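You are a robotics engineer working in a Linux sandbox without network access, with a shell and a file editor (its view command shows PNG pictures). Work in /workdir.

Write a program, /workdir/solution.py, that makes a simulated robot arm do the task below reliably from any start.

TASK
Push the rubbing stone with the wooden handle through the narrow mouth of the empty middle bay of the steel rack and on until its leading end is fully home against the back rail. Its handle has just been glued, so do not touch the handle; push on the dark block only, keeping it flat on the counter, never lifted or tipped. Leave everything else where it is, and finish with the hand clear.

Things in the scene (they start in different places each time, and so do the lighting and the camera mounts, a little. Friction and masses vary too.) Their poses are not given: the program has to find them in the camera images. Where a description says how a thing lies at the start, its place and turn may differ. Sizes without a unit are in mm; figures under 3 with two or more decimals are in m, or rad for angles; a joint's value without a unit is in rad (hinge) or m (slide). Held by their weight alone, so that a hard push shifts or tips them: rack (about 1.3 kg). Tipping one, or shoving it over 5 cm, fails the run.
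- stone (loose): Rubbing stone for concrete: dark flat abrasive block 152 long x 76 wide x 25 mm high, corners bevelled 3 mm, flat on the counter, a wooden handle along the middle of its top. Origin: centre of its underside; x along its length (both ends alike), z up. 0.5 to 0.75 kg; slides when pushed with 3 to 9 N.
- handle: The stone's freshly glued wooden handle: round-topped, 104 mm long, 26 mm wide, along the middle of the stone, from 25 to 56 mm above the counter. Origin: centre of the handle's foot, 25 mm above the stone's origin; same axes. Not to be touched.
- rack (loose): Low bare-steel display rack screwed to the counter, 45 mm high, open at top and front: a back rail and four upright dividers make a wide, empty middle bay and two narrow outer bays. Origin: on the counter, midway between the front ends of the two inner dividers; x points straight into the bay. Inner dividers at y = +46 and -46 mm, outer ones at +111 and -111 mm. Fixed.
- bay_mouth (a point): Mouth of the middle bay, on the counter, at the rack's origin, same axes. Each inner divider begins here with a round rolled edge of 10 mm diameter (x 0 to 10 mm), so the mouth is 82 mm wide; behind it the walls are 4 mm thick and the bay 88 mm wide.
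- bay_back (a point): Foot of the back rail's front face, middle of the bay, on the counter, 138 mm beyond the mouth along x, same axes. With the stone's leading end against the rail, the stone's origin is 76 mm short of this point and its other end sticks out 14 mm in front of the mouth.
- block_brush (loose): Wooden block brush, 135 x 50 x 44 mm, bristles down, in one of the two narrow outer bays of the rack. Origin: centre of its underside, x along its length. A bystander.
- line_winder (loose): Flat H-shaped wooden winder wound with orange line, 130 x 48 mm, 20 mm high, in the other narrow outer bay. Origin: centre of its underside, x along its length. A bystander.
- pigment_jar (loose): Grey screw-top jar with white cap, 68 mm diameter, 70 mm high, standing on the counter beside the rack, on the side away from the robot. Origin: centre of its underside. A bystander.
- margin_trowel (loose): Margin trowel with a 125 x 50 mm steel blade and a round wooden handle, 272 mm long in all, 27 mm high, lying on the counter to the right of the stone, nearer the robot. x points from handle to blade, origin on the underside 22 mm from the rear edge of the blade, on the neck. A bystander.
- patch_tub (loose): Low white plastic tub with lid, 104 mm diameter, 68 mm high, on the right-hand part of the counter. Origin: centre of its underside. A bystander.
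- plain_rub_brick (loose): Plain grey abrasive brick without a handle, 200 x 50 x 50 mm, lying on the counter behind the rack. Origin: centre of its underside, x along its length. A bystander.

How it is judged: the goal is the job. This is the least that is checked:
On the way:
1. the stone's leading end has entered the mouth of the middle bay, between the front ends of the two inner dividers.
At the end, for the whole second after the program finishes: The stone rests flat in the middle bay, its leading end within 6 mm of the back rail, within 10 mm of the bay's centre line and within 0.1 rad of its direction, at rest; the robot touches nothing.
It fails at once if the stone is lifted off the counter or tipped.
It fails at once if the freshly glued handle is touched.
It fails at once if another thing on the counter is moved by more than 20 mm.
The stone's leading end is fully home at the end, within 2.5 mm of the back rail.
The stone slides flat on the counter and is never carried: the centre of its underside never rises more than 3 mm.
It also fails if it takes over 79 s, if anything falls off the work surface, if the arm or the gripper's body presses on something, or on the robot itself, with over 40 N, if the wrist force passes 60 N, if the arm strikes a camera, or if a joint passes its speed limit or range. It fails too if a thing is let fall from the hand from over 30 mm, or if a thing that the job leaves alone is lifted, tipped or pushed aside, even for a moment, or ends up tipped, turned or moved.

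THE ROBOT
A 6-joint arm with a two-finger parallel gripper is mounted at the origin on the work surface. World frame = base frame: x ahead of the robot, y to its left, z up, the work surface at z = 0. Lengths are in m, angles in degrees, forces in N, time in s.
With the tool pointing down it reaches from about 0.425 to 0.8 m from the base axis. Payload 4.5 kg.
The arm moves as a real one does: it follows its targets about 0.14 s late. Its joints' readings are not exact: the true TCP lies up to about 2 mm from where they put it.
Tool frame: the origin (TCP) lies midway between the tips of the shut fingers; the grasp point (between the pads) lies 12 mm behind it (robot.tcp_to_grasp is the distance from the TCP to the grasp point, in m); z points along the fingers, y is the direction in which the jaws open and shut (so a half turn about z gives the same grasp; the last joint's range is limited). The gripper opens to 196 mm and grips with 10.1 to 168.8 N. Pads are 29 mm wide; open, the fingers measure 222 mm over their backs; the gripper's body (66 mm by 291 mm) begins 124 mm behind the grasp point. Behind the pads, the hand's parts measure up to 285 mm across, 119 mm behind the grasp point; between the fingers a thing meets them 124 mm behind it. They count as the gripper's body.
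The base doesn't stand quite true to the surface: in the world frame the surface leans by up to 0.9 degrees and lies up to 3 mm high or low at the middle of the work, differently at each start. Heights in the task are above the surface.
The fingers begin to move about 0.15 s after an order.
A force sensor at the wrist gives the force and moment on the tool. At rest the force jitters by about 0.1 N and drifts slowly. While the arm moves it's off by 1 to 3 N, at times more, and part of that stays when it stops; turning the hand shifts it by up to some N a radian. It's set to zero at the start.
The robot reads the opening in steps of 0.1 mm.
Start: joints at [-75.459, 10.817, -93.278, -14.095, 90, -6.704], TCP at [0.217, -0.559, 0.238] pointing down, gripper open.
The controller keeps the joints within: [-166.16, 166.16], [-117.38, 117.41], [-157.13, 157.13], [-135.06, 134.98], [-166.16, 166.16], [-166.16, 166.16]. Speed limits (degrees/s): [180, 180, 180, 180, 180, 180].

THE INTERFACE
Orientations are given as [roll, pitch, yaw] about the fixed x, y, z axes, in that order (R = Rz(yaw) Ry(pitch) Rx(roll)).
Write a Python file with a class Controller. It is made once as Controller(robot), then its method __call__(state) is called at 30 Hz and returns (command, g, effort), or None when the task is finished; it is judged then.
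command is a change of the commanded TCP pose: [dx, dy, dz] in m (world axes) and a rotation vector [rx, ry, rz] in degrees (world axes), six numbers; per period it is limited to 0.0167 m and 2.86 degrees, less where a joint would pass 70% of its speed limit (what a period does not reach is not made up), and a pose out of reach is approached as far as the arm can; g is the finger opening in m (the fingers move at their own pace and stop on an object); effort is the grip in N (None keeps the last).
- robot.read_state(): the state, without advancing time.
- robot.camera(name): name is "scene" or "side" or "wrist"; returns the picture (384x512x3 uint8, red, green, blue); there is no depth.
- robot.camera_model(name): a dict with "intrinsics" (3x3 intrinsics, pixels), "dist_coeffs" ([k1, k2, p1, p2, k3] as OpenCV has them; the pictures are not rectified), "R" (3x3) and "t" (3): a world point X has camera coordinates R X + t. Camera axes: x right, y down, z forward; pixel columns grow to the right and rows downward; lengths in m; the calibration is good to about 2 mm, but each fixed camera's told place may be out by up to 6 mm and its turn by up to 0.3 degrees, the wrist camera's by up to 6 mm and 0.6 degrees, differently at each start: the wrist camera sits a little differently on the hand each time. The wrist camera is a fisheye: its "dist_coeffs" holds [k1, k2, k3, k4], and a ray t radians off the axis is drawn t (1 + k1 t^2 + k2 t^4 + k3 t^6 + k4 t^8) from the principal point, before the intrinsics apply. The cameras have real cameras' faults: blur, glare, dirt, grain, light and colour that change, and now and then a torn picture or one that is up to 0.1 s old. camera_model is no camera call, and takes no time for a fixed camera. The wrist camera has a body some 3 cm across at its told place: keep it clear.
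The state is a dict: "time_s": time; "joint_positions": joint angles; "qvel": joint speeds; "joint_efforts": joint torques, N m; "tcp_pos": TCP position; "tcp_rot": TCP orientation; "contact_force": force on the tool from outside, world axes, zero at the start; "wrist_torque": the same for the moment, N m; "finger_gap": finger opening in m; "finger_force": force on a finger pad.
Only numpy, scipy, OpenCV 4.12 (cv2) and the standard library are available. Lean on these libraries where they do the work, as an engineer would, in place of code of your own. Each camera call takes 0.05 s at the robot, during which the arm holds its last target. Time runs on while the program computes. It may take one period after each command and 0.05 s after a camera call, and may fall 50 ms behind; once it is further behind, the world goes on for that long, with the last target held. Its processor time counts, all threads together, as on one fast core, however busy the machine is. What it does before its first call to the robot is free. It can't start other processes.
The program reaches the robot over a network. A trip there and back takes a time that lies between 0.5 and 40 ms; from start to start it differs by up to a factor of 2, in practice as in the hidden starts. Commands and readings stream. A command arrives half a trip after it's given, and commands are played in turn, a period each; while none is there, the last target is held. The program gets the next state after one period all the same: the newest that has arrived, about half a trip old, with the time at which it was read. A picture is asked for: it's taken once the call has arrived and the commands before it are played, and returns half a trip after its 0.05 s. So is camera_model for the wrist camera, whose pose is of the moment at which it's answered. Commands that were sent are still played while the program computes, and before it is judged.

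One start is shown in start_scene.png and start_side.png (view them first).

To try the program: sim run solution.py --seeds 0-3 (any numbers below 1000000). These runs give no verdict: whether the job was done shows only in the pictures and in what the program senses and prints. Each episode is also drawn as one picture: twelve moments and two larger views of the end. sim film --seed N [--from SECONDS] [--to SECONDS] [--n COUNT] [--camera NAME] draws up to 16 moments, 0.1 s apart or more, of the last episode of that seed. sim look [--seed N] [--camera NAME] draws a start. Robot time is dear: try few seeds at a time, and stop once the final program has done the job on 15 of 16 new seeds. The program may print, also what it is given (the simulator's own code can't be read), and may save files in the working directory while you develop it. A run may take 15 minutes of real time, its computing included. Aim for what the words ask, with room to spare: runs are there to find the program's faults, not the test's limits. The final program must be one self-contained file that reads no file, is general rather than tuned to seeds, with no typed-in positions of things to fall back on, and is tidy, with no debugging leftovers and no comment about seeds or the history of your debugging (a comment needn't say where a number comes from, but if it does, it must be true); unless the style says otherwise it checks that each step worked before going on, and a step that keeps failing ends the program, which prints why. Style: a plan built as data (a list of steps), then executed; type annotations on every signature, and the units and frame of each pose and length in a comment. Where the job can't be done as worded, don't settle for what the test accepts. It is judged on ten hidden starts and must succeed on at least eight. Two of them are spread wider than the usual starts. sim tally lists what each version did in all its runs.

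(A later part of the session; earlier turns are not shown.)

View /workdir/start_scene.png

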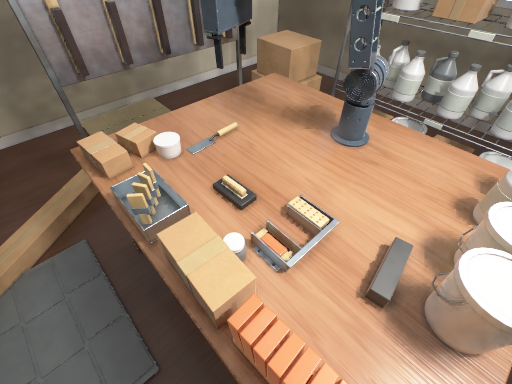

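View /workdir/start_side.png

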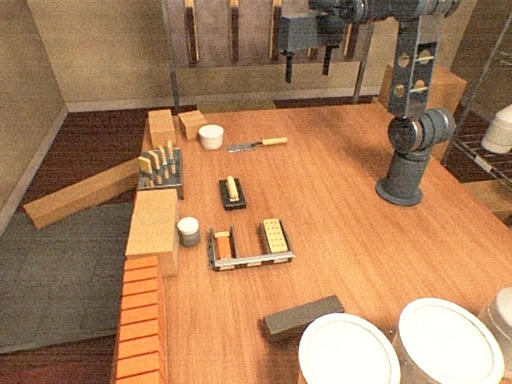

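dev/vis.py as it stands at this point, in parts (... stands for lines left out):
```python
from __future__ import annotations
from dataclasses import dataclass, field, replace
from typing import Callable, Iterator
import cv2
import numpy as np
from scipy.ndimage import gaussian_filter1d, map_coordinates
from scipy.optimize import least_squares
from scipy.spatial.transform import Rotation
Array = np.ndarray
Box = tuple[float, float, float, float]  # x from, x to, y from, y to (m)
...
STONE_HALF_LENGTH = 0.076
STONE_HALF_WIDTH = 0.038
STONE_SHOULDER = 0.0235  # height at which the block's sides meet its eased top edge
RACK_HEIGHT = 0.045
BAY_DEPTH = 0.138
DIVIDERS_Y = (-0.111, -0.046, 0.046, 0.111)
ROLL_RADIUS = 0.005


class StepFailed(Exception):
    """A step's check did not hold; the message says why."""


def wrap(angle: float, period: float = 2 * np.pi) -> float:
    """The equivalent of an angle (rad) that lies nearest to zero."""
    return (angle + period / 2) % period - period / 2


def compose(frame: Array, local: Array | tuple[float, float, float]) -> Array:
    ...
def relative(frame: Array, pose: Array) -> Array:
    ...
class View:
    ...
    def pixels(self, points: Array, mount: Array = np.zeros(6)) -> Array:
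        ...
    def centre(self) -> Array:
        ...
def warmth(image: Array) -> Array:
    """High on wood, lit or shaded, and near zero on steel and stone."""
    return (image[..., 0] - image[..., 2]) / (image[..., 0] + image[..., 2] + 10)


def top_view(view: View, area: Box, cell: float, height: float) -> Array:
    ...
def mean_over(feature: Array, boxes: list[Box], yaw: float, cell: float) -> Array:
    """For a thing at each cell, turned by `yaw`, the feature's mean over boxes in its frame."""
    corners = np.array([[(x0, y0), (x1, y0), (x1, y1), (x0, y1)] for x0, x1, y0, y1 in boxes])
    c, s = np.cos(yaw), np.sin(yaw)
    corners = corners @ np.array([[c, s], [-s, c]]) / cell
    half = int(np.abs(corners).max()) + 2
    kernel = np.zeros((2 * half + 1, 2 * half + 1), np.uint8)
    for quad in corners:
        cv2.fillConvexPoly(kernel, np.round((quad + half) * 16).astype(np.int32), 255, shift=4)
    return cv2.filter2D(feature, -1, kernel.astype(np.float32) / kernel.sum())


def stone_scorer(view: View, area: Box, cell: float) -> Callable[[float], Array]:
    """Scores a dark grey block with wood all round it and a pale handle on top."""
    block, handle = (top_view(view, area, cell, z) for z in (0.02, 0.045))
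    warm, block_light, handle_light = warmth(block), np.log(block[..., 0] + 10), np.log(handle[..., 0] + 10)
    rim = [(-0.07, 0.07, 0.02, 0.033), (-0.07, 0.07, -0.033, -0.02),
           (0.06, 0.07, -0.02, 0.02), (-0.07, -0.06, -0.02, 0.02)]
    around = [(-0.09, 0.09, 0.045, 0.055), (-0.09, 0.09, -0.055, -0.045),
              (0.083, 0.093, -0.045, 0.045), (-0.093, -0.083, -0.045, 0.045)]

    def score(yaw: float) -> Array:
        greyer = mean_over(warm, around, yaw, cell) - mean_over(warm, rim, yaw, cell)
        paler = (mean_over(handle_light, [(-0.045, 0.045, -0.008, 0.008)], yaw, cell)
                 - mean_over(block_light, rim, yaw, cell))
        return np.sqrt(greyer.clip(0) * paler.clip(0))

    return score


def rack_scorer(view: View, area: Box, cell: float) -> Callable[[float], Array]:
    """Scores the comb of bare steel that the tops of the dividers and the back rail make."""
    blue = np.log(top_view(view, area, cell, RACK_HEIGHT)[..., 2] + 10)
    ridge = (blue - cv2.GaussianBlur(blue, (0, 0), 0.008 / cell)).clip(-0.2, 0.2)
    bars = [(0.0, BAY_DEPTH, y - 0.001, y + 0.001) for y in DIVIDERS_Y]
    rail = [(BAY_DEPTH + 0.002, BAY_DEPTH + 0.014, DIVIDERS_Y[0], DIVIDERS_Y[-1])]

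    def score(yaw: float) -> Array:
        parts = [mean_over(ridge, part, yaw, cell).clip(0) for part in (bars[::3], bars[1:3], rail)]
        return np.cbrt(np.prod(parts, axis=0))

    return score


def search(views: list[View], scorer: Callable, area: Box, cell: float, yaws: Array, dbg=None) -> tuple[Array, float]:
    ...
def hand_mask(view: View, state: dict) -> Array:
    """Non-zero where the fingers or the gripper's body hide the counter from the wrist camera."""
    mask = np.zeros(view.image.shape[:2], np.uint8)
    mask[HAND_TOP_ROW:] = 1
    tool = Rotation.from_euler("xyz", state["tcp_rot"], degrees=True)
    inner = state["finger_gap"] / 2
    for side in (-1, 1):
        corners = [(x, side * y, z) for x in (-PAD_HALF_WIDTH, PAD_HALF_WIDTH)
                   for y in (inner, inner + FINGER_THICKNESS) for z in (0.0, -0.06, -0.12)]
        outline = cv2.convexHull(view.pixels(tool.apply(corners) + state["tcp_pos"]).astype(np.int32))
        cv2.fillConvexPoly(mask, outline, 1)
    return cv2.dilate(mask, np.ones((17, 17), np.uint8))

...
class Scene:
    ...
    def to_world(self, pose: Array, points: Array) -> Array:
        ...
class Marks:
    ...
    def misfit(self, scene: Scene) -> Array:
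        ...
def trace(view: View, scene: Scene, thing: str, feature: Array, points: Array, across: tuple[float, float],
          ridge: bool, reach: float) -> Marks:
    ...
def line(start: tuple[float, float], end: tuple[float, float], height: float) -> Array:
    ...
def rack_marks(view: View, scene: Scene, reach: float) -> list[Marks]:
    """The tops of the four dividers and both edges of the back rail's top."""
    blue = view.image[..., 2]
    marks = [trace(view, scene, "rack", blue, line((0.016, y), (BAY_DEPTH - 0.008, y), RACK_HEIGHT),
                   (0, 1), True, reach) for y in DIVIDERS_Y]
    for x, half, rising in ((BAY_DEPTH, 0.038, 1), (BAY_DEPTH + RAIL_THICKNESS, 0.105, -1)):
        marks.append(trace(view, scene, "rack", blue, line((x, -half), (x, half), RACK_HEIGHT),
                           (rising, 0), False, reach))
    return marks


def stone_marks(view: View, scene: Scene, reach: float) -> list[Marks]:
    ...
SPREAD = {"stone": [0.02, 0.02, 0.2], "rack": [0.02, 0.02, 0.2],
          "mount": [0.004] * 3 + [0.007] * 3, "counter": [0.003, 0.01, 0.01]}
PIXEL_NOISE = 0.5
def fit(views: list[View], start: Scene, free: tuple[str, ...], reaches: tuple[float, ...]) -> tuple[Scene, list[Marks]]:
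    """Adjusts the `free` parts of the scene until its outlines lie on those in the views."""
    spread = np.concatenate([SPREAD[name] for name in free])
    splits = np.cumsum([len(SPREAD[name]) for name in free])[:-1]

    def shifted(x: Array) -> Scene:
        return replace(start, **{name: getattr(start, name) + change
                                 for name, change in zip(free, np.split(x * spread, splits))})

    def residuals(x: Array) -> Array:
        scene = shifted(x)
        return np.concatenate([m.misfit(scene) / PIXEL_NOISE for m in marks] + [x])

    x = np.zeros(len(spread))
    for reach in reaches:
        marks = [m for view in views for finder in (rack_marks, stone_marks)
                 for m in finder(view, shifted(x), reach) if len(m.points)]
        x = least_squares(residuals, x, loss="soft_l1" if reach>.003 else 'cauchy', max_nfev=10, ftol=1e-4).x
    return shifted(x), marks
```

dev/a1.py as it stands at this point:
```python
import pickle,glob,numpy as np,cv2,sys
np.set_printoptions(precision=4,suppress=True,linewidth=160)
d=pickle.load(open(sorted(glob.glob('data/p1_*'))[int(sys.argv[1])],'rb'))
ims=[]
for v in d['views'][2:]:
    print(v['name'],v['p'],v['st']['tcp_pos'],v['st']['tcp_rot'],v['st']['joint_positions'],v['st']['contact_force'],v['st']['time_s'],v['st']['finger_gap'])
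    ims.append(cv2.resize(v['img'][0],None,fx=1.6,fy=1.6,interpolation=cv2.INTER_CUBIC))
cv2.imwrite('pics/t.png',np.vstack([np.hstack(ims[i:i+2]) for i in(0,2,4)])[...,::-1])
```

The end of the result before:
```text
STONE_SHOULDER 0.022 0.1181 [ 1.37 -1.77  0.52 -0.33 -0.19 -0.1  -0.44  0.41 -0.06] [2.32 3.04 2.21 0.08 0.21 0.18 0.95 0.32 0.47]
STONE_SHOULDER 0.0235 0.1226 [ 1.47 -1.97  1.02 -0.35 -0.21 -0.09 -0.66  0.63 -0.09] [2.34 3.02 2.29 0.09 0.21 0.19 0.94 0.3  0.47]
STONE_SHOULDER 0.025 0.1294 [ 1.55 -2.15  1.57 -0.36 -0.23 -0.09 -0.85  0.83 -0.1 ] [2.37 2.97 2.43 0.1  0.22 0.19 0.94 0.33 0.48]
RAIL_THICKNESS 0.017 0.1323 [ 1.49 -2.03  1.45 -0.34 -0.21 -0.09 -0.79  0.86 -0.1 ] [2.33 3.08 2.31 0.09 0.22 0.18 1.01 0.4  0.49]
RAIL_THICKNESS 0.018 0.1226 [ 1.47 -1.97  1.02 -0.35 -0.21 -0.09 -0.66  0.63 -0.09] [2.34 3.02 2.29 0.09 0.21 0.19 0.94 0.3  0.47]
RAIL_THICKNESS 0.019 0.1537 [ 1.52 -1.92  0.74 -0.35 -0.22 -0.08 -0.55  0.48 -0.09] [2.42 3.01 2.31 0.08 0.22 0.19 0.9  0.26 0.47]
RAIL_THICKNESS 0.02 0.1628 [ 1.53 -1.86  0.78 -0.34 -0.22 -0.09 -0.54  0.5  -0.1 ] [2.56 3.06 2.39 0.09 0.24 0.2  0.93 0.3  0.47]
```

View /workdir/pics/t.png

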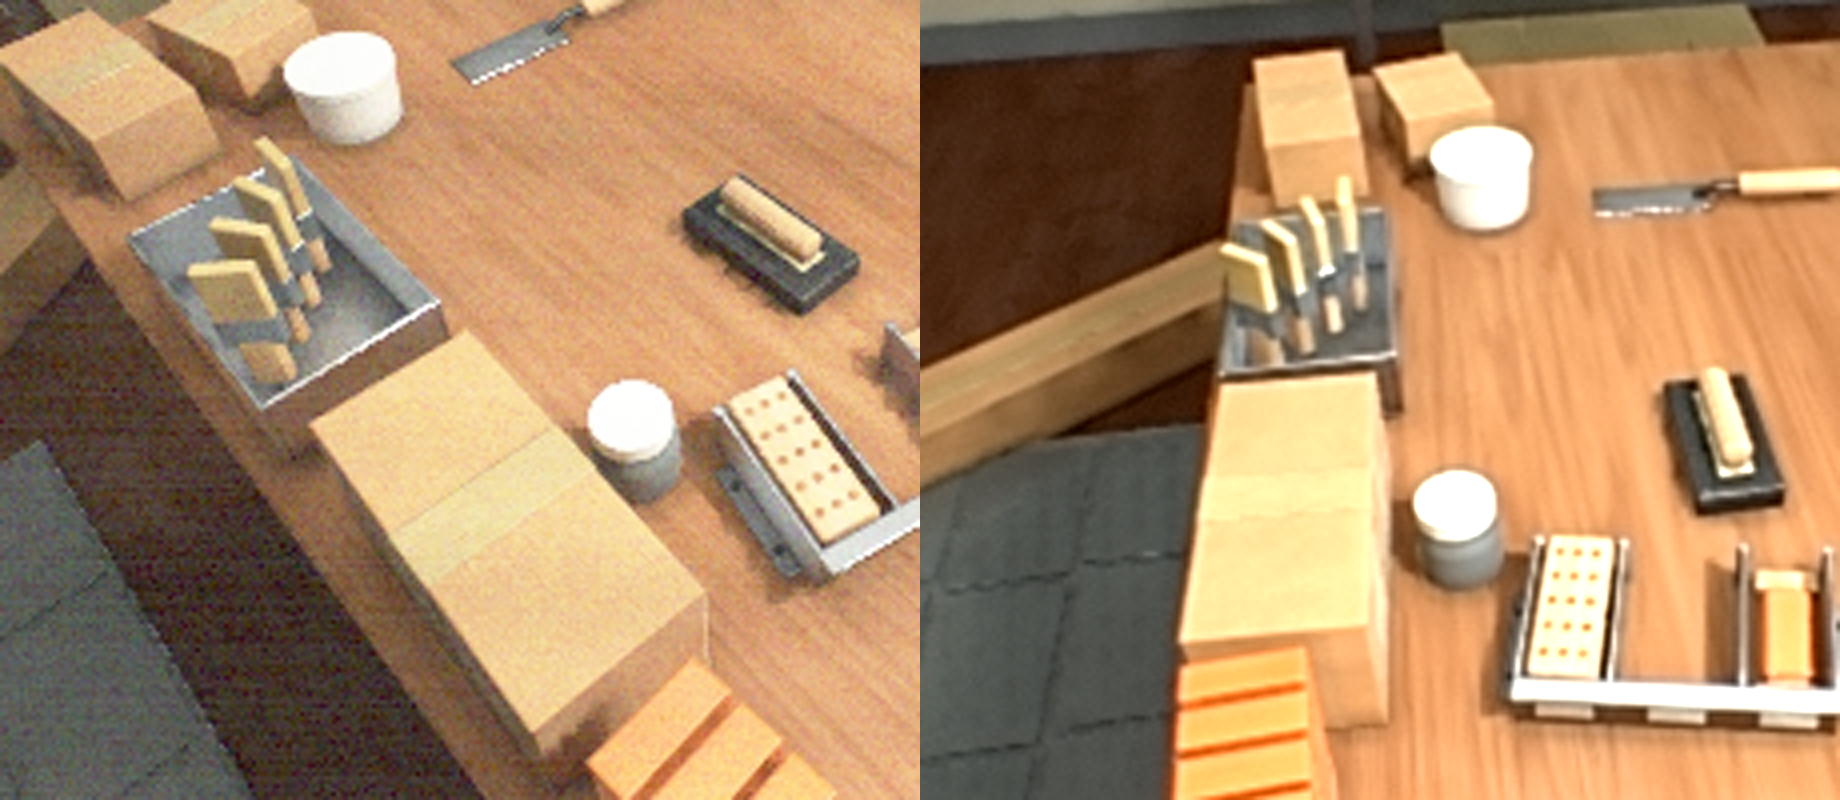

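```bash
cd /workdir; cat > solution.py <<'E'
"""Push the rubbing stone home into the middle bay of the rack, without touching its handle.

The fixed cameras find the stone. The wrist camera then measures the stone, the rack and its own
mount. With the fingers open on either side of the block the hand nudges it into line with the bay;
then both fingers push on its rear end until the wrist feels the back rail. It is never gripped.

Units: m, rad, s and N, unless a name or comment says otherwise.
World frame: the robot's base frame. A "planar pose" is [x (m), y (m), yaw (rad)], in the world
frame unless another is named. Stone frame and rack frame are the task's: x along the stone, x into
the bay. The hand always points down; its planar pose is the TCP's place and the heading of tool x,
so its fingers stand to its left and right and the wrist camera sits ahead of them.
"""
from __future__ import annotations

from collections import deque
from dataclasses import dataclass, field, replace
from typing import Any, Callable, Generator, Sequence

import cv2
import numpy as np
from scipy.ndimage import gaussian_filter1d, map_coordinates
from scipy.optimize import least_squares
from scipy.spatial.transform import Rotation

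Array = np.ndarray
Box = tuple[float, float, float, float]  # x from, x to, y from, y to (m)
Scorer = Callable[[float], Array]  # yaw (rad) -> a score for each cell of a top view
Motion = Generator[Array, None, Any]  # yields one six-number command per period

# The stone (m, stone frame) and the rack (m, rack frame).
STONE_HALF_LENGTH = 0.076
STONE_HALF_WIDTH = 0.038
STONE_SHOULDER = 0.022  # height at which the block's sides meet the bevel
RACK_HEIGHT = 0.045
BAY_DEPTH = 0.138
RAIL_THICKNESS = 0.018
DIVIDERS_Y = (-0.111, -0.046, 0.046, 0.111)
HOME_X = BAY_DEPTH - STONE_HALF_LENGTH  # the stone's origin when it is against the rail

# The robot.
RATE = 30.0  # commands per second
PAD_HALF_WIDTH = 0.0145  # m, along tool x
FINGER_THICKNESS = 0.013  # m, along tool y
FINGER_EFFORT = 60.0  # N, holds the opening against the push
HAND_TOP_ROW = 236  # the gripper's body fills the wrist picture below this row
WORK_AREA = (0.3, 0.85, -0.5, 0.5)  # m, world frame: the counter in front of the robot
WORK_CENTRE = np.array([0.6, 0.0, 0.0])  # m, world frame: the point the counter's lean is about

# Heights of the fingertips above the counter (m) and finger openings (m).
SURVEY_HEIGHT = 0.17
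TRAVEL_HEIGHT = 0.095
PUSH_HEIGHT = 0.009
STRADDLE_GAP = 0.098  # a finger on either side of the block, both clear of it
PUSH_GAP = 0.042  # both fingers on the block's end, wider apart than the handle
STAND_OFF = 0.012  # m, between fingers and block before and after a push on its end

# Speeds (m/s) and forces (N, changes from the reading before the move).
TRAVEL_SPEED = 0.3
NEAR_SPEED = 0.08
PUSH_SPEED = 0.03
FEEL_SPEED = 0.005
TOUCH_FORCE = 2.5
BUMP_FORCE = 10.0
JAM_FORCE = 22.0

# What counts as good enough (m and rad, rack frame).
LINED_UP_Y = 0.002
LINED_UP_YAW = np.radians(1.5)
ENTRY_Y = 0.0022
HOME_GAP = 0.0015

# How far each part of the scene may be from its first guess (m and rad), and the outlines' noise.
SPREAD = {"stone": [0.02, 0.02, 0.2], "rack": [0.02, 0.02, 0.2],
          "mount": [0.004] * 3 + [0.007] * 3, "counter": [0.003, 0.01, 0.01]}
PIXEL_NOISE = 0.5
FINE_REACH = 0.0025  # m, to either side of an outline, for the last pass of a fit


class StepFailed(Exception):
    """A step's check did not hold; the message says why."""


def require(condition: bool, reason: str) -> None:
    """Fails the running step unless the condition holds."""
    if not condition:
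        raise StepFailed(reason)


# ---------------------------------------------------------------- planar poses

def wrap(angle: float, period: float = 2 * np.pi) -> float:
    """The equivalent of an angle (rad) that lies nearest to zero."""
    return (angle + period / 2) % period - period / 2


def compose(frame: Array, local: Sequence[float]) -> Array:
    """The planar pose `local`, given in `frame`, in the frame that `frame` itself is given in."""
    c, s = np.cos(frame[2]), np.sin(frame[2])
    return frame + [c * local[0] - s * local[1], s * local[0] + c * local[1], local[2]]


def relative(frame: Array, pose: Array) -> Array:
    """The planar pose `pose` as seen from `frame`; undoes compose."""
    c, s = np.cos(frame[2]), np.sin(frame[2])
    x, y, yaw = pose - frame
    return np.array([c * x + s * y, c * y - s * x, wrap(yaw)])


# ---------------------------------------------------------------- pictures

@dataclass
class View:
    """A picture (float RGB) and the told model of the camera that took it."""

    image: Array
    model: dict
    fisheye: bool
    hidden: Array | None = None  # non-zero where the hand is in the way

    def pixels(self, points: Array, mount: Sequence[float] = (0.0,) * 6) -> Array:
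        """Pixels of world points (m). `mount` shifts (m) and turns (rad) the camera's frame."""
        seen = (points @ self.model["R"].T + self.model["t"]).reshape(-1, 1, 3)
        project = cv2.fisheye.projectPoints if self.fisheye else cv2.projectPoints
        return project(seen, np.array(mount[3:]), np.array(mount[:3]),
                       self.model["intrinsics"], self.model["dist_coeffs"])[0].reshape(-1, 2)

    def centre(self) -> Array:
        """The camera's told place (m, world frame)."""
        return -self.model["R"].T @ self.model["t"]


def hand_mask(view: View, state: dict) -> Array:
    """Non-zero where the fingers or the gripper's body hide the counter from the wrist camera."""
    mask = np.zeros(view.image.shape[:2], np.uint8)
    mask[HAND_TOP_ROW:] = 1
    tool = Rotation.from_euler("xyz", state["tcp_rot"], degrees=True)
    inner = state["finger_gap"] / 2
    for side in (-1, 1):
        corners = [(x, side * y, z)  # m, tool frame
                   for x in (-PAD_HALF_WIDTH, PAD_HALF_WIDTH)
                   for y in (inner, inner + FINGER_THICKNESS) for z in (0.0, -0.06, -0.12)]
        pixels = view.pixels(tool.apply(corners) + state["tcp_pos"])
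        cv2.fillConvexPoly(mask, cv2.convexHull(pixels.astype(np.int32)), 1)
    return cv2.dilate(mask, np.ones((17, 17), np.uint8))


def warmth(image: Array) -> Array:
    """High on wood, lit or shaded, and near zero on steel and stone."""
    return (image[..., 0] - image[..., 2]) / (image[..., 0] + image[..., 2] + 10)


# ---------------------------------------------------------------- rough search

def top_view(view: View, area: Box, cell: float, height: float) -> Array:
    """The picture on the level plane at `height` (m): row = world y, column = world x."""
    x, y = np.meshgrid(np.arange(area[0], area[1], cell), np.arange(area[2], area[3], cell))
    pixels = view.pixels(np.column_stack([x.ravel(), y.ravel(), np.full(x.size, height)]))
    return cv2.remap(view.image, pixels.reshape(*x.shape, 2).astype(np.float32), None,
                     cv2.INTER_LINEAR, borderMode=cv2.BORDER_REPLICATE)


def mean_over(feature: Array, boxes: list[Box], yaw: float, cell: float) -> Array:
    """For a thing at each cell, turned by `yaw`, the feature's mean over boxes in its frame."""
    corners = np.array([[(x0, y0), (x1, y0), (x1, y1), (x0, y1)] for x0, x1, y0, y1 in boxes])
    c, s = np.cos(yaw), np.sin(yaw)
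    corners = corners @ np.array([[c, s], [-s, c]]) / cell
    half = int(np.abs(corners).max()) + 2
    kernel = np.zeros((2 * half + 1, 2 * half + 1), np.uint8)
    for quad in corners:
        cv2.fillConvexPoly(kernel, np.round((quad + half) * 16).astype(np.int32), 1, shift=4)
    return cv2.filter2D(feature, -1, kernel / kernel.sum())


def stone_scorer(view: View, area: Box, cell: float) -> Scorer:
    """Scores a dark grey block with wood all round it and a pale handle on top."""
    block, handle = (top_view(view, area, cell, height) for height in (0.02, 0.045))
    warm = warmth(block)
    block_light, handle_light = np.log(block[..., 0] + 10), np.log(handle[..., 0] + 10)
    # Patches in the stone frame (m).
    spine = [(-0.045, 0.045, -0.008, 0.008)]
    rim = [(-0.07, 0.07, 0.02, 0.033), (-0.07, 0.07, -0.033, -0.02),
           (0.06, 0.07, -0.02, 0.02), (-0.07, -0.06, -0.02, 0.02)]
    around = [(-0.09, 0.09, 0.045, 0.055), (-0.09, 0.09, -0.055, -0.045),
              (0.083, 0.093, -0.045, 0.045), (-0.093, -0.083, -0.045, 0.045)]

    def score(yaw: float) -> Array:
        greyer = mean_over(warm, around, yaw, cell) - mean_over(warm, rim, yaw, cell)
        paler = mean_over(handle_light, spine, yaw, cell) - mean_over(block_light, rim, yaw, cell)
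        return np.sqrt(greyer.clip(0) * paler.clip(0))

    return score


def rack_scorer(view: View, area: Box, cell: float) -> Scorer:
    """Scores the comb of bare steel that the tops of the dividers and the back rail make."""
    blue = np.log(top_view(view, area, cell, RACK_HEIGHT)[..., 2] + 10)
    ridge = (blue - cv2.GaussianBlur(blue, (0, 0), 0.008 / cell)).clip(-0.2, 0.2)
    # Patches in the rack frame (m).
    bars = [(0.0, BAY_DEPTH, y - 0.001, y + 0.001) for y in DIVIDERS_Y]
    rail = [(BAY_DEPTH + 0.002, BAY_DEPTH + 0.014, DIVIDERS_Y[0], DIVIDERS_Y[-1])]

    def score(yaw: float) -> Array:
        parts = [mean_over(ridge, part, yaw, cell).clip(0) for part in (bars[::3], bars[1:3], rail)]
        return np.cbrt(np.prod(parts, axis=0))

    return score


def search(views: list[View], scorer: Callable[[View, Box, float], Scorer], area: Box,
           cell: float, yaws: Array) -> tuple[Array, float]:
    """The planar pose in `area` (m, world frame) that scores best over the views, and its score."""
    scorers = [scorer(view, area, cell) for view in views]
    scores = np.array([np.mean([score(yaw) for score in scorers], axis=0) for yaw in yaws])
    k, row, column = np.unravel_index(scores.argmax(), scores.shape)
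    return np.array([area[0] + column * cell, area[2] + row * cell, yaws[k]]), float(scores.max())


def square(pose: Array, half: float) -> Box:
    """The world-frame area that reaches `half` (m) to each side of a planar pose."""
    return pose[0] - half, pose[0] + half, pose[1] - half, pose[1] + half


# ---------------------------------------------------------------- fine fit of the outlines

@dataclass
class Scene:
    """All that is estimated from the wrist camera's pictures."""

    stone: Array  # planar pose
    rack: Array  # planar pose
    mount: Array = field(default_factory=lambda: np.zeros(6))  # see View.pixels
    counter: Array = field(default_factory=lambda: np.zeros(3))  # height (m), lean about x, y (rad)

    def to_world(self, thing: str, points: Array) -> Array:
        """World positions (m) of points given in the frame of the "stone" or the "rack"."""
        x, y, yaw = getattr(self, thing)
        level = Rotation.from_euler("z", yaw).apply(points) + [x, y, 0.0]
        lean = Rotation.from_rotvec([*self.counter[1:], 0.0])
        return lean.apply(level - WORK_CENTRE) + WORK_CENTRE + [0.0, 0.0, self.counter[0]]

    def stone_in_rack(self) -> Array:
        """The stone's planar pose in the rack frame."""
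        return relative(self.rack, self.stone)


@dataclass
class Marks:
    """Points along one straight edge of a thing, paired with where a picture shows that edge."""

    view: View
    thing: str
    points: Array  # m, the thing's frame
    pixels: Array
    normals: Array  # unit vectors across the edge, in the picture

    def misfit(self, scene: Scene) -> Array:
        """How far across the edge (pixels) the scene puts each point from where it was seen."""
        drawn = self.view.pixels(scene.to_world(self.thing, self.points), scene.mount)
        return np.sum((drawn - self.pixels) * self.normals, axis=1)


def line(start: Sequence[float], end: Sequence[float], height: float) -> Array:
    """Points about 7 mm apart along a level line (m, in the frame of its ends)."""
    count = int(np.hypot(end[0] - start[0], end[1] - start[1]) / 0.007) + 1
    return np.linspace([*start, height], [*end, height], count)


def trace(view: View, scene: Scene, thing: str, feature: Array, points: Array,
          across: Sequence[float], reach: float, ridge: bool = False) -> Marks:
    """Finds a rise (or a ridge) of `feature` along `across`, within `reach` (m) of each point."""
    step = 0.00025  # m
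    base, by_normal, by_tangent = (
        view.pixels(scene.to_world(thing, points + [0.001 * x, 0.001 * y, 0.0]), scene.mount)
        for x, y in ((0, 0), across, (-across[1], across[0])))
    by_normal, by_tangent = (by_normal - base) / 0.001, (by_tangent - base) / 0.001  # pixels per m
    offsets = np.arange(-reach - 0.006, reach + 0.006, step)
    grid = (base[:, None, None] + offsets[:, None, None] * by_normal[:, None, None]
            + np.linspace(-0.003, 0.003, 5)[:, None] * by_tangent[:, None, None])
    profiles = map_coordinates(feature, [grid[..., 1], grid[..., 0]], order=1, mode="nearest")
    if ridge:
        response = -gaussian_filter1d(profiles.mean(axis=2), 0.0016 / step, order=2, truncate=6)
    else:
        response = gaussian_filter1d(profiles.mean(axis=2), 0.001 / step, order=1)
    in_reach = np.abs(offsets) <= reach
    response, offsets = response[:, in_reach], offsets[in_reach]
    peak = response.argmax(axis=1)
    visible = map_coordinates(view.hidden, [base[:, 1], base[:, 0]], order=0, cval=1) == 0
    good = visible & (peak > 0) & (peak < len(offsets) - 1) & (response.max(axis=1) > 0)
    found = base + offsets[peak, None] * by_normal
    normals = by_tangent[:, ::-1] * [1, -1] / np.linalg.norm(by_tangent, axis=1, keepdims=True)
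    return Marks(view, thing, points[good], found[good], normals[good])


def rack_marks(view: View, scene: Scene, reach: float) -> list[Marks]:
    """The tops of the four dividers and both edges of the back rail's top."""
    blue = view.image[..., 2]
    dividers = [line((0.016, y), (BAY_DEPTH - 0.008, y), RACK_HEIGHT) for y in DIVIDERS_Y]
    front, rear = (line((x, -half), (x, half), RACK_HEIGHT)
                   for x, half in ((BAY_DEPTH, 0.038), (BAY_DEPTH + RAIL_THICKNESS, 0.105)))
    return [*(trace(view, scene, "rack", blue, top, (0, 1), reach, ridge=True) for top in dividers),
            trace(view, scene, "rack", blue, front, (1, 0), reach),
            trace(view, scene, "rack", blue, rear, (-1, 0), reach)]


def stone_marks(view: View, scene: Scene, reach: float) -> list[Marks]:
    """The block's outline on the wood: the foot of sides that face the camera, else their top."""
    # Warmth is blind to shadows, but blur pulls its edges inward; the plain difference is exact.
    warm = warmth(view.image) if reach > FINE_REACH else view.image[..., 0] - view.image[..., 2]
    camera = relative(scene.stone, np.append(view.centre()[:2], 0.0))[:2]  # m, stone frame
    half = np.array([STONE_HALF_LENGTH, STONE_HALF_WIDTH])
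    marks = []
    for outward in ((1, 0), (-1, 0), (0, 1), (0, -1)):
        middle, along = half * outward, (half - 0.007) * np.abs(outward[::-1])
        slant = (camera - middle) @ outward / view.centre()[2]
        points = line(middle - along, middle + along, 0.0 if slant > 0 else STONE_SHOULDER)
        in_the_open = scene.stone_in_rack()[0] + points[:, 0] < 0.0
        if slant > -0.6 and in_the_open.any():  # at a flatter slant the handle hides the edge
            marks.append(trace(view, scene, "stone", warm, points[in_the_open], outward, reach))
    return marks


def fit(views: list[View], start: Scene, free: tuple[str, ...], reaches: tuple[float, ...]) -> Scene:
    """Adjusts the `free` parts of the scene until its outlines lie on those in the views."""
    spread = np.concatenate([SPREAD[name] for name in free])
    splits = np.cumsum([len(SPREAD[name]) for name in free])[:-1]

    def shifted(x: Array) -> Scene:
        changes = zip(free, np.split(x * spread, splits))
        return replace(start, **{name: getattr(start, name) + change for name, change in changes})

    def residuals(x: Array, marks: list[Marks]) -> Array:
        scene = shifted(x)
        return np.concatenate([m.misfit(scene) / PIXEL_NOISE for m in marks] + [x])

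    x = np.zeros(len(spread))
    for reach in (*reaches, FINE_REACH):
        marks = [m for view in views for finder in (rack_marks, stone_marks)
                 for m in finder(view, shifted(x), reach) if len(m.points)]
        loss = "soft_l1" if reach > FINE_REACH else "cauchy"
        x = least_squares(residuals, x, args=(marks,), loss=loss, max_nfev=10, ftol=1e-4).x
    scene = shifted(x)
    for thing, needed in (("stone", 8), ("rack", 55)):
        matched = sum(np.sum(np.abs(m.misfit(scene)) < 0.6) for m in marks if m.thing == thing)
        require(matched >= needed * len(views), f"the {thing}'s outline is not clear in the picture")
    return scene


# ---------------------------------------------------------------- the arm

class Arm:
    """Straight, force-guarded moves of the downward-pointing hand, and its pictures."""

    def __init__(self, robot: Any, state: dict) -> None:
        self.robot = robot
        self.state = state
        self.forces: deque[Array] = deque(maxlen=RATE_SAMPLES)  # N, world axes, newest last
        self.gap = state["finger_gap"]  # m, commanded
        self.pose = np.array([*state["tcp_pos"][:2], np.radians(state["tcp_rot"][2])])  # commanded
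        self.z = state["tcp_pos"][2]  # m, world frame, commanded

    def sense(self, state: dict) -> None:
        """Takes in this period's readings."""
        self.state = state
        self.forces.append(np.array(state["contact_force"]))

    def force(self, periods: int = 2) -> Array:
        """The force on the hand (N, world axes), averaged over the last periods."""
        return np.mean(list(self.forces)[-periods:], axis=0)

    def wait(self, seconds: float) -> Motion:
        """Holds the commanded pose."""
        for _ in range(round(seconds * RATE)):
            yield np.zeros(6)

    def settle(self) -> Motion:
        """Waits for the arm and the fingers to catch up, and checks that they have."""
        yield from self.wait(0.3)
        for _ in range(int(3 * RATE)):
            off = np.linalg.norm(self.state["tcp_pos"] - [*self.pose[:2], self.z])
            if (off < 0.003 and np.abs(self.state["qvel"]).max() < 0.5
                    and abs(self.state["finger_gap"] - self.gap) < 0.001):
                return
            yield np.zeros(6)
        self.pose[:2], self.z = self.state["tcp_pos"][:2], self.state["tcp_pos"][2]
        raise StepFailed("the hand did not get where it was sent")

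    def glide(self, pose: Array, z: float, speed: float, stop: Callable[[], bool]) -> Motion:
        """Moves towards a planar pose and a world z (m) at `speed` (m/s); True if told to stop."""
        change = np.array([*(pose[:2] - self.pose[:2]), z - self.z, pose[2] - self.pose[2]])
        length = max(np.linalg.norm(change[:3]), 0.2 * abs(change[3]) if speed > NEAR_SPEED
                     else 0.08 * abs(change[3]))
        ramp = np.hanning(12 if speed > PUSH_SPEED else 7)[1:-1]
        shares = np.convolve(np.ones(int(length / speed * RATE) + 1), ramp)
        for share in shares / shares.sum():
            if stop():
                return True
            dx, dy, dz, turn = share * change
            self.pose, self.z = self.pose + [dx, dy, turn], self.z + dz
            yield np.array([dx, dy, dz, 0.0, 0.0, np.degrees(turn)])
        return False

    def move(self, pose: Array, z: float, speed: float, limit: float = BUMP_FORCE) -> Motion:
        """Glides and settles; backs off and fails if the force changes by over `limit` (N)."""
        start, start_z, before = self.pose, self.z, self.force(5)
        if (yield from self.glide(pose, z, speed, lambda: np.linalg.norm(self.force() - before) > limit)):
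            yield from self.glide(start, start_z, speed, lambda: False)
            raise StepFailed("the hand met more resistance than it should")
        yield from self.settle()

    def view(self, name: str, count: int) -> View:
        """The median of `count` pictures from a camera, taken with the arm at rest."""
        image = np.median([self.robot.camera(name) for _ in range(count)], axis=0)
        view = View(image.astype(np.float32), self.robot.camera_model(name), name == "wrist")
        if view.fisheye:
            view.hidden = hand_mask(view, self.state)
        return view

RATE_SAMPLES = 30

# ---------------------------------------------------------------- the steps

class Job:
    """The steps of the task, and what they have found out so far."""

    def __init__(self, arm: Arm) -> None:
        self.arm = arm
        self.rough_stone = np.zeros(3)  # planar pose, from the fixed cameras
        self.scene = Scene(np.zeros(3), np.zeros(3))
        self.touches: list[tuple[float, float]] = []  # rack-frame x (m), world z of the counter (m)

    def counter_z(self, pose: Array) -> float:
        """The world z (m) at which the fingertips would touch the counter at a planar pose."""
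        if len(self.touches) < 2:
            return 0.0
        return float(np.polyval(np.polyfit(*zip(*self.touches), 1), relative(self.scene.rack, pose)[0]))

    def slide(self, pose: Array, speed: float, limit: float = BUMP_FORCE) -> Motion:
        """Moves to a planar pose with the fingertips just above the counter."""
        yield from self.arm.move(pose, self.counter_z(pose) + PUSH_HEIGHT, speed, limit)

    def push(self, pose: Array, stone_to: Array) -> Motion:
        """Slides to a planar pose, which should take the stone to the planar pose `stone_to`."""
        yield from self.slide(pose, PUSH_SPEED, JAM_FORCE)
        self.scene.stone = stone_to

    def fly(self, pose: Array, z: float, gap: float) -> Motion:
        """Rises clear, then travels to a planar pose and a world z (m) with the given opening (m)."""
        if self.arm.z < TRAVEL_HEIGHT - 0.001:
            yield from self.arm.glide(self.arm.pose, TRAVEL_HEIGHT, TRAVEL_SPEED, lambda: False)
        self.arm.gap = gap
        yield from self.arm.move(pose, z, TRAVEL_SPEED, JAM_FORCE)

    def look(self) -> Array:
        """Measures stone and rack again; returns the stone's planar pose in the rack frame."""
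        self.scene = fit([self.arm.view("wrist", 3)], self.scene, ("stone", "rack"), (0.009, 0.004))
        return self.scene.stone_in_rack()

    def behind_stone(self, clearance: float) -> Array:
        """The hand's planar pose with the fingers `clearance` (m) behind the block's rear end."""
        return compose(self.scene.stone, (-STONE_HALF_LENGTH - PAD_HALF_WIDTH - clearance, 0, 0))

    def find_stone(self) -> Motion:
        """Finds the stone roughly with the fixed cameras."""
        yield from self.arm.wait(0.1)
        views = [self.arm.view(name, 3) for name in ("scene", "side")]
        self.rough_stone, score = search(views, stone_scorer, WORK_AREA, 0.004,
                                         np.radians(np.arange(0, 180, 7.5)))
        require(score > 0.15, "the fixed cameras show no stone")

    def survey(self) -> Motion:
        """Measures stone, rack and the wrist camera's mount from three sides and heights."""
        stone = self.rough_stone
        views = []
        for heading, z in ((0.0, SURVEY_HEIGHT), (min(stone[2], np.radians(120)), 0.13)):
            yield from self.fly(compose(np.array([*stone[:2], heading]), (-0.06, 0, 0)), z, PUSH_GAP)
            views.append(self.arm.view("wrist", 3))
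        stone, _ = search(views[:1], stone_scorer, square(stone, 0.15), 0.003,
                          stone[2] + np.radians(np.arange(-21, 22, 3)))
        rack, _ = max((search([view], rack_scorer, square(stone, 0.33), 0.003,
                              np.radians(np.arange(-180, 180, 3))) for view in views),
                      key=lambda found: found[1])
        stone[2] = rack[2] + wrap(stone[2] - rack[2], np.pi)
        self.scene = Scene(stone, rack)
        require(self.scene.stone_in_rack()[0] < -STONE_HALF_LENGTH, "no open bay faces the stone")
        yield from self.fly(self.behind_stone(STAND_OFF), TRAVEL_HEIGHT, PUSH_GAP)
        views.append(self.arm.view("wrist", 3))
        self.scene = fit(views, self.scene, tuple(SPREAD), (0.012, 0.006))

    def touch_counter(self, pose: Array) -> Motion:
        """Feels for the counter with the fingertips at a planar pose."""
        arm = self.arm
        yield from self.fly(pose, TRAVEL_HEIGHT, PUSH_GAP)
        yield from arm.move(pose, 0.010, 1.5 * NEAR_SPEED)
        before = arm.force(5)[2]
        touched = yield from arm.glide(pose, -0.010, FEEL_SPEED,
                                       lambda: arm.force()[2] - before > TOUCH_FORCE + 1.0)
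        z = arm.state["tcp_pos"][2]
        yield from arm.glide(pose, arm.z + PUSH_HEIGHT, NEAR_SPEED, lambda: False)
        require(touched, "the fingertips did not find the counter")
        self.touches.append((relative(self.scene.rack, pose)[0], z))

    def touch_behind_stone(self) -> Motion:
        """Finds the counter's height where the push will begin."""
        yield from self.touch_counter(self.behind_stone(STAND_OFF))

    def touch_in_bay(self) -> Motion:
        """Finds the counter's height in the empty bay, so that the push can follow its slope."""
        self.arm.gap = 0.02
        yield from self.touch_counter(compose(self.scene.rack, (0.04, 0, 0)))

    def straddle(self) -> Motion:
        """Lowers the open fingers on either side of the block, at its middle."""
        yield from self.fly(self.scene.stone, TRAVEL_HEIGHT, STRADDLE_GAP)
        yield from self.slide(self.scene.stone, NEAR_SPEED)

    def turn_stone(self, turn: float) -> Motion:
        """Turns the hand until the fingers' edges have pushed the block round by `turn` (rad)."""
        stone = self.scene.stone
        slack = np.sign(turn) * (
            np.arccos(STONE_HALF_WIDTH / np.hypot(STRADDLE_GAP / 2, PAD_HALF_WIDTH))
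            - np.arctan2(PAD_HALF_WIDTH, STRADDLE_GAP / 2))
        yield from self.slide(compose(stone, (0, 0, 0.8 * slack)), NEAR_SPEED)
        yield from self.push(compose(stone, (0, 0, slack + turn)), compose(stone, (0, 0, turn)))
        yield from self.slide(self.scene.stone, NEAR_SPEED, JAM_FORCE)

    def shift_stone(self, shift: float) -> Motion:
        """Pushes the block to its left by `shift` (m) with the flat of one finger."""
        stone = self.scene.stone
        slack = np.sign(shift) * (STRADDLE_GAP / 2 - STONE_HALF_WIDTH)
        yield from self.push(compose(stone, (0, slack + shift, 0)), compose(stone, (0, shift, 0)))
        yield from self.slide(self.scene.stone, NEAR_SPEED, JAM_FORCE)

    def line_up(self) -> Motion:
        """Turns and shifts the stone onto the bay's centre line."""
        _, y, yaw = self.look()
        if abs(yaw) > LINED_UP_YAW:
            yield from self.turn_stone(-yaw)
            _, y, yaw = self.look()
        if abs(y) > LINED_UP_Y:
            yield from self.shift_stone(-y)
            _, y, yaw = self.look()
        require(abs(y) <= LINED_UP_Y and abs(yaw) <= LINED_UP_YAW,
                f"the stone is {1000 * y:.1f} mm and {np.degrees(yaw):.1f} degrees out of line")

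    def get_behind(self) -> Motion:
        """Draws back along the block, narrows the fingers and brings them up to its rear end."""
        yield from self.slide(self.behind_stone(STAND_OFF), NEAR_SPEED)
        self.arm.gap = PUSH_GAP
        yield from self.arm.settle()
        self.look()
        yield from self.push(self.behind_stone(-0.003), compose(self.scene.stone, (0.003, 0, 0)))

    def advance(self, x: float) -> Motion:
        """Pushes the stone's origin on to `x` (m, rack frame), steering it gently into line."""
        start, y, yaw = self.scene.stone_in_rack()
        run = max(x - start, 0.0)
        goal = compose(self.scene.rack, (x, y - np.clip(y, -0.12 * run, 0.12 * run),
                                         yaw - np.clip(yaw, -1.2 * run, 1.2 * run)))
        yield from self.push(compose(goal, relative(self.scene.stone, self.arm.pose)), goal)

    def push_to_mouth(self) -> Motion:
        """Pushes in stages, with a look after each, to just short of the mouth."""
        stop_x = -STONE_HALF_LENGTH - 0.003  # m, rack frame
        x, y, yaw = self.look()
        for stage_x in np.linspace(x, stop_x, int(np.ceil((stop_x - x) / 0.04)) + 1)[1:]:
            yield from self.advance(stage_x)
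            x, y, yaw = self.look()
        nose_y = y + STONE_HALF_LENGTH * np.sin(yaw)
        require(abs(nose_y) <= ENTRY_Y and abs(y) <= ENTRY_Y,
                f"the leading end is {1000 * nose_y:.1f} mm off the middle of the mouth")

    def push_into_bay(self) -> Motion:
        """Pushes through the mouth to just short of the back rail."""
        yield from self.advance(-0.035)
        x, y, _ = self.look()
        require(abs(x + 0.035) < 0.005 and abs(y) < 0.004, "the stone did not follow into the bay")
        yield from self.advance(HOME_X - 0.007)

    def seat(self) -> Motion:
        """Creeps on until the force rises above that of sliding, then checks from above."""
        arm = self.arm
        yield from self.slide(self.behind_stone(0.0), PUSH_SPEED, JAM_FORCE) if False else iter(())
        left = HOME_X - self.scene.stone_in_rack()[0]
        goal = compose(arm.pose, (left + 0.002, 0, 0))
        ahead = np.array([np.cos(arm.pose[2]), np.sin(arm.pose[2]), 0.0])
        pushes: list[float] = []

        def at_rail() -> bool:
            pushes.append(-arm.force() @ ahead)
            return len(pushes) > 20 and pushes[-1] > np.median(pushes[10:]) + TOUCH_FORCE

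        yield from arm.glide(goal, self.counter_z(goal) + PUSH_HEIGHT, FEEL_SPEED, at_rail)
        self.scene.stone = compose(self.scene.stone, (left, 0, 0))
        yield from self.slide(compose(arm.pose, (-0.03, 0, 0)), NEAR_SPEED, JAM_FORCE)
        x, y, yaw = self.look()
        require(HOME_X - x <= HOME_GAP, f"the stone is {1000 * (HOME_X - x):.1f} mm short of the rail")

    def withdraw(self) -> Motion:
        """Takes the hand up and clear."""
        yield from self.arm.move(self.arm.pose, SURVEY_HEIGHT, TRAVEL_SPEED)


@dataclass(frozen=True)
class Step:
    """One entry of the plan: an action, which checks its own result, and how often to try it."""

    name: str
    action: Callable[[Job], Motion]
    tries: int = 2


PLAN = [
    Step("find the stone", Job.find_stone),
    Step("survey stone and rack", Job.survey),
    Step("touch the counter behind the stone", Job.touch_behind_stone),
    Step("touch the counter in the bay", Job.touch_in_bay),
    Step("straddle the block", Job.straddle),
    Step("line the stone up", Job.line_up, tries=4),
    Step("get behind the stone", Job.get_behind),
    Step("push to the mouth", Job.push_to_mouth, tries=1),
    Step("push into the bay", Job.push_into_bay, tries=1),
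    Step("seat against the rail", Job.seat, tries=1),
    Step("withdraw", Job.withdraw),
]


def execute(plan: list[Step], job: Job) -> Motion:
    """Runs the steps in turn; one that keeps failing ends the run."""
    for step in plan:
        for attempt in range(1, step.tries + 1):
            try:
                yield from step.action(job)
                break
            except StepFailed as reason:
                print(f"'{step.name}', try {attempt} of {step.tries}: {reason}")
        else:
            print(f"Stopped: could not {step.name}.")
            return


class Controller:
    """Feeds the plan's commands to the robot, one per period."""

    def __init__(self, robot: Any) -> None:
        cv2.setNumThreads(1)
        self.arm = Arm(robot, robot.read_state())
        self.commands = execute(PLAN, Job(self.arm))

    def __call__(self, state: dict) -> tuple[Array, float, float] | None:
        self.arm.sense(state)
        command = next(self.commands, None)
        return None if command is None else (command, self.arm.gap, FINGER_EFFORT)
E
python3 - <<'E'
s=open('/workdir/solution.py').read()
s=s.replace('''def touch_counter(self, pose: Array)''','''def touch_counter(self, pose: Array)''').replace("yield from self.fly(pose, TRAVEL_HEIGHT, PUSH_GAP)\n        yield from arm.move(pose, 0.010","yield from self.fly(pose, TRAVEL_HEIGHT, 0.02)\n        yield from arm.move(pose, 0.010").replace("        self.arm.gap = 0.02\n","")
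open('/workdir/solution.py','w').write(s)
E
cat > dev/tail.py <<'E'

import pickle, time as _t
_L={'log':[],'views':[],'ev':[],'fits':[]}
_K=np.array([1e3,1e3,57.296]); np.set_printoptions(precision=2,suppress=True,linewidth=200)
_fit=fit
def fit(views,start,free,reaches):
    rec=dict(views=[dict(img=v.image.astype('u1'),m=v.model,hid=v.hidden) for v in views],start=vars(start).copy(),t=_C.arm.state['time_s'],hand=_C.arm.pose.copy())
    _L['fits'].append(rec)
    s=_fit(views,start,free,reaches); rec['out']=vars(s).copy()
    print('   %.1f fit'%rec['t'],'exp',start.stone_in_rack()*_K,'got',s.stone_in_rack()*_K,'rack',s.rack*_K,'hand-in-stone',relative(s.stone,_C.arm.pose)*_K, *((s.mount[:3]*1e3,s.mount[3:]*57.3,s.counter*[1e3,57.3,57.3]) if len(free)>2 else ()))
    return s
def _w(st):
    def act(job):
        _L['ev'].append((_C.arm.state['time_s'],st.name)); print('%.1f %s'%_L['ev'][-1]); _L['touch']=job.touches
        yield from st.action(job)
    return replace(st,action=act)
PLAN[:]=[_w(s) for s in PLAN]
_Base=Controller
class Controller(_Base):
    def __init__(s,r):
        global _C; _C=s; super().__init__(r)
    def __call__(s,st):
        _L['log'].append(np.r_[st['time_s'],st['tcp_pos'],st['tcp_rot'][2],st['contact_force'],s.arm.pose,s.arm.z,st['finger_gap'],st['wrist_torque'],st['joint_positions']])
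        o=super().__call__(st)
        if o is None:
            n='/workdir/data/r_%d.pkl'%int(_t.time()*1000%1e10); print(n,np.array(_L['touch'])*1e3); pickle.dump(_L,open(n,'wb'))
        return o
E
cat > dev/plot.py <<'E'
import pickle,sys,glob,numpy as np,cv2
f=sys.argv[1] if len(sys.argv)>1 and sys.argv[1]!='-' else sorted(glob.glob('data/r_*'))[-1]
L=pickle.load(open(f,'rb'));A=np.array(L['log']);t=A[:,0]
t0,t1=(float(sys.argv[2]),float(sys.argv[3])) if len(sys.argv)>3 else (0,t[-1])
W=1900;im=np.full((1000,W,3),255,'u1');X=lambda t:((t-t0)/(t1-t0)*(W-40)+40)
yaw=np.radians(A[:,4]);fa=A[:,5]*np.cos(yaw)+A[:,6]*np.sin(yaw);fl=-A[:,5]*np.sin(yaw)+A[:,6]*np.cos(yaw)
def pl(y,y0,s,c): cv2.polylines(im,[np.c_[X(t),y0-y*s].astype('i4')],False,c,1,cv2.LINE_AA)
for v in range(-20,21,2): cv2.line(im,(40,350-v*16),(W,350-v*16),(225,)*3);cv2.putText(im,str(v),(2,354-v*16),0,.4,(0,0,0))
for v in range(-6,16,2): cv2.line(im,(40,920-v*13),(W,920-v*13),(225,)*3);cv2.putText(im,str(v),(2,924-v*13),0,.4,(0,0,0))
for k in np.arange(np.ceil(t0),t1,1 if t1-t0<30 else 2): cv2.putText(im,'%d'%k,(int(X(k)),700),0,.4,(0,0,0))
pl(fa,350,16,(0,0,255));pl(fl,350,16,(0,160,0));pl(A[:,7],350,16,(255,0,0))
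pl(np.minimum(A[:,3]*1e3,15),920,13,(255,0,0));pl(np.minimum(A[:,11]*1e3,15),920,13,(0,0,0));pl(np.minimum(np.hypot(*(A[:,1:3]-A[:,8:10]).T)*1e3,15),920,13,(0,0,255))
for i,(tt,n) in enumerate(L['ev']): cv2.line(im,(int(X(tt)),0),(int(X(tt)),1000),(150,)*3);cv2.putText(im,n[:22],(int(X(tt)),12+12*(i%3)),0,.4,(0,0,0))
cv2.imwrite('pics/t.png',im)
E
cat solution.py dev/tail.py > dev/dbg.py; sim run dev/dbg.py --seeds 1; python3 dev/plot.py
```

View /workdir/pics/t.png

```text
seed 1: ran (43.19 s, 3.04 s of it while the program computed)
  peaks (forces smoothed over 0.04 s; joint_speed as a share of its limit): {'wrist_N': 25.13, 'joint_speed': 0.49}
  printed:
    0.0 find the stone
    0.1 survey stone and rack
       9.1 fit exp [-177.24  -11.4    -4.5 ] got [-184.24   -5.69   -5.26] rack [528.63 235.81 101.29] hand-in-stone [-97.49  -0.88   1.47] [-2.95  1.27  0.91] [-0.17 -0.03 -1.25] [-0.35 -0.28  0.32]
    9.1 touch the counter behind the stone
    14.6 touch the counter in the bay
    20.9 straddle the block
    24.6 line the stone up
       24.6 fit exp [-184.24   -5.69   -5.26] got [-185.48   -5.78   -5.24] rack [526.82 237.12 101.27] hand-in-stone [-0.26 -1.53  0.01]
       28.0 fit exp [-185.48   -5.78    0.  ] got [-183.17   -5.06   -1.81] rack [527.19 235.92 101.24] hand-in-stone [-1.04 -0.69  1.84]
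       30.1 fit exp [-183.01   -0.     -1.81] got [-181.78    1.06   -2.78] rack [527.38 234.89 101.29] hand-in-stone [-0.13 -0.95  0.93]
    'line the stone up', try 1 of 4: the stone is 1.1 mm and -2.8 degrees out of line
    30.1 line the stone up
       30.1 fit exp [-181.78    1.06   -2.78] got [-180.56    0.96   -2.85] rack [527.57 233.69 101.26] hand-in-stone [-0.14 -0.99  1.02]
       33.8 fit exp [-180.56    0.96    0.  ] got [-178.94    1.75   -1.73] rack [527.85 232.75 101.26] hand-in-stone [-0.62 -0.71  1.73]
    'line the stone up', try 2 of 4: the stone is 1.7 mm and -1.7 degrees out of line
    33.8 line the stone up
       33.8 fit exp [-178.94    1.75   -1.73] got [-177.82    1.67   -1.59] rack [528.04 231.62 101.28] hand-in-stone [-0.6  -0.61  1.57]
       37.5 fit exp [-177.82    1.67    0.  ] got [-176.36    1.82   -0.99] rack [528.31 230.39 101.24] hand-in-stone [-0.19 -0.24  1.02]
    37.5 get behind the stone
    'get behind the stone', try 1 of 2: the rack's outline is not clear in the picture
    40.3 get behind the stone
    'get behind the stone', try 2 of 2: the rack's outline is not clear in the picture
    Stopped: could not get behind the stone.
    /workdir/data/r_9214233160.pkl [[-286.31   -0.15]
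     [  40.      0.3 ]]
seed 1 drawn, picture: /workdir/pics/film_9_1.png
1 run
```

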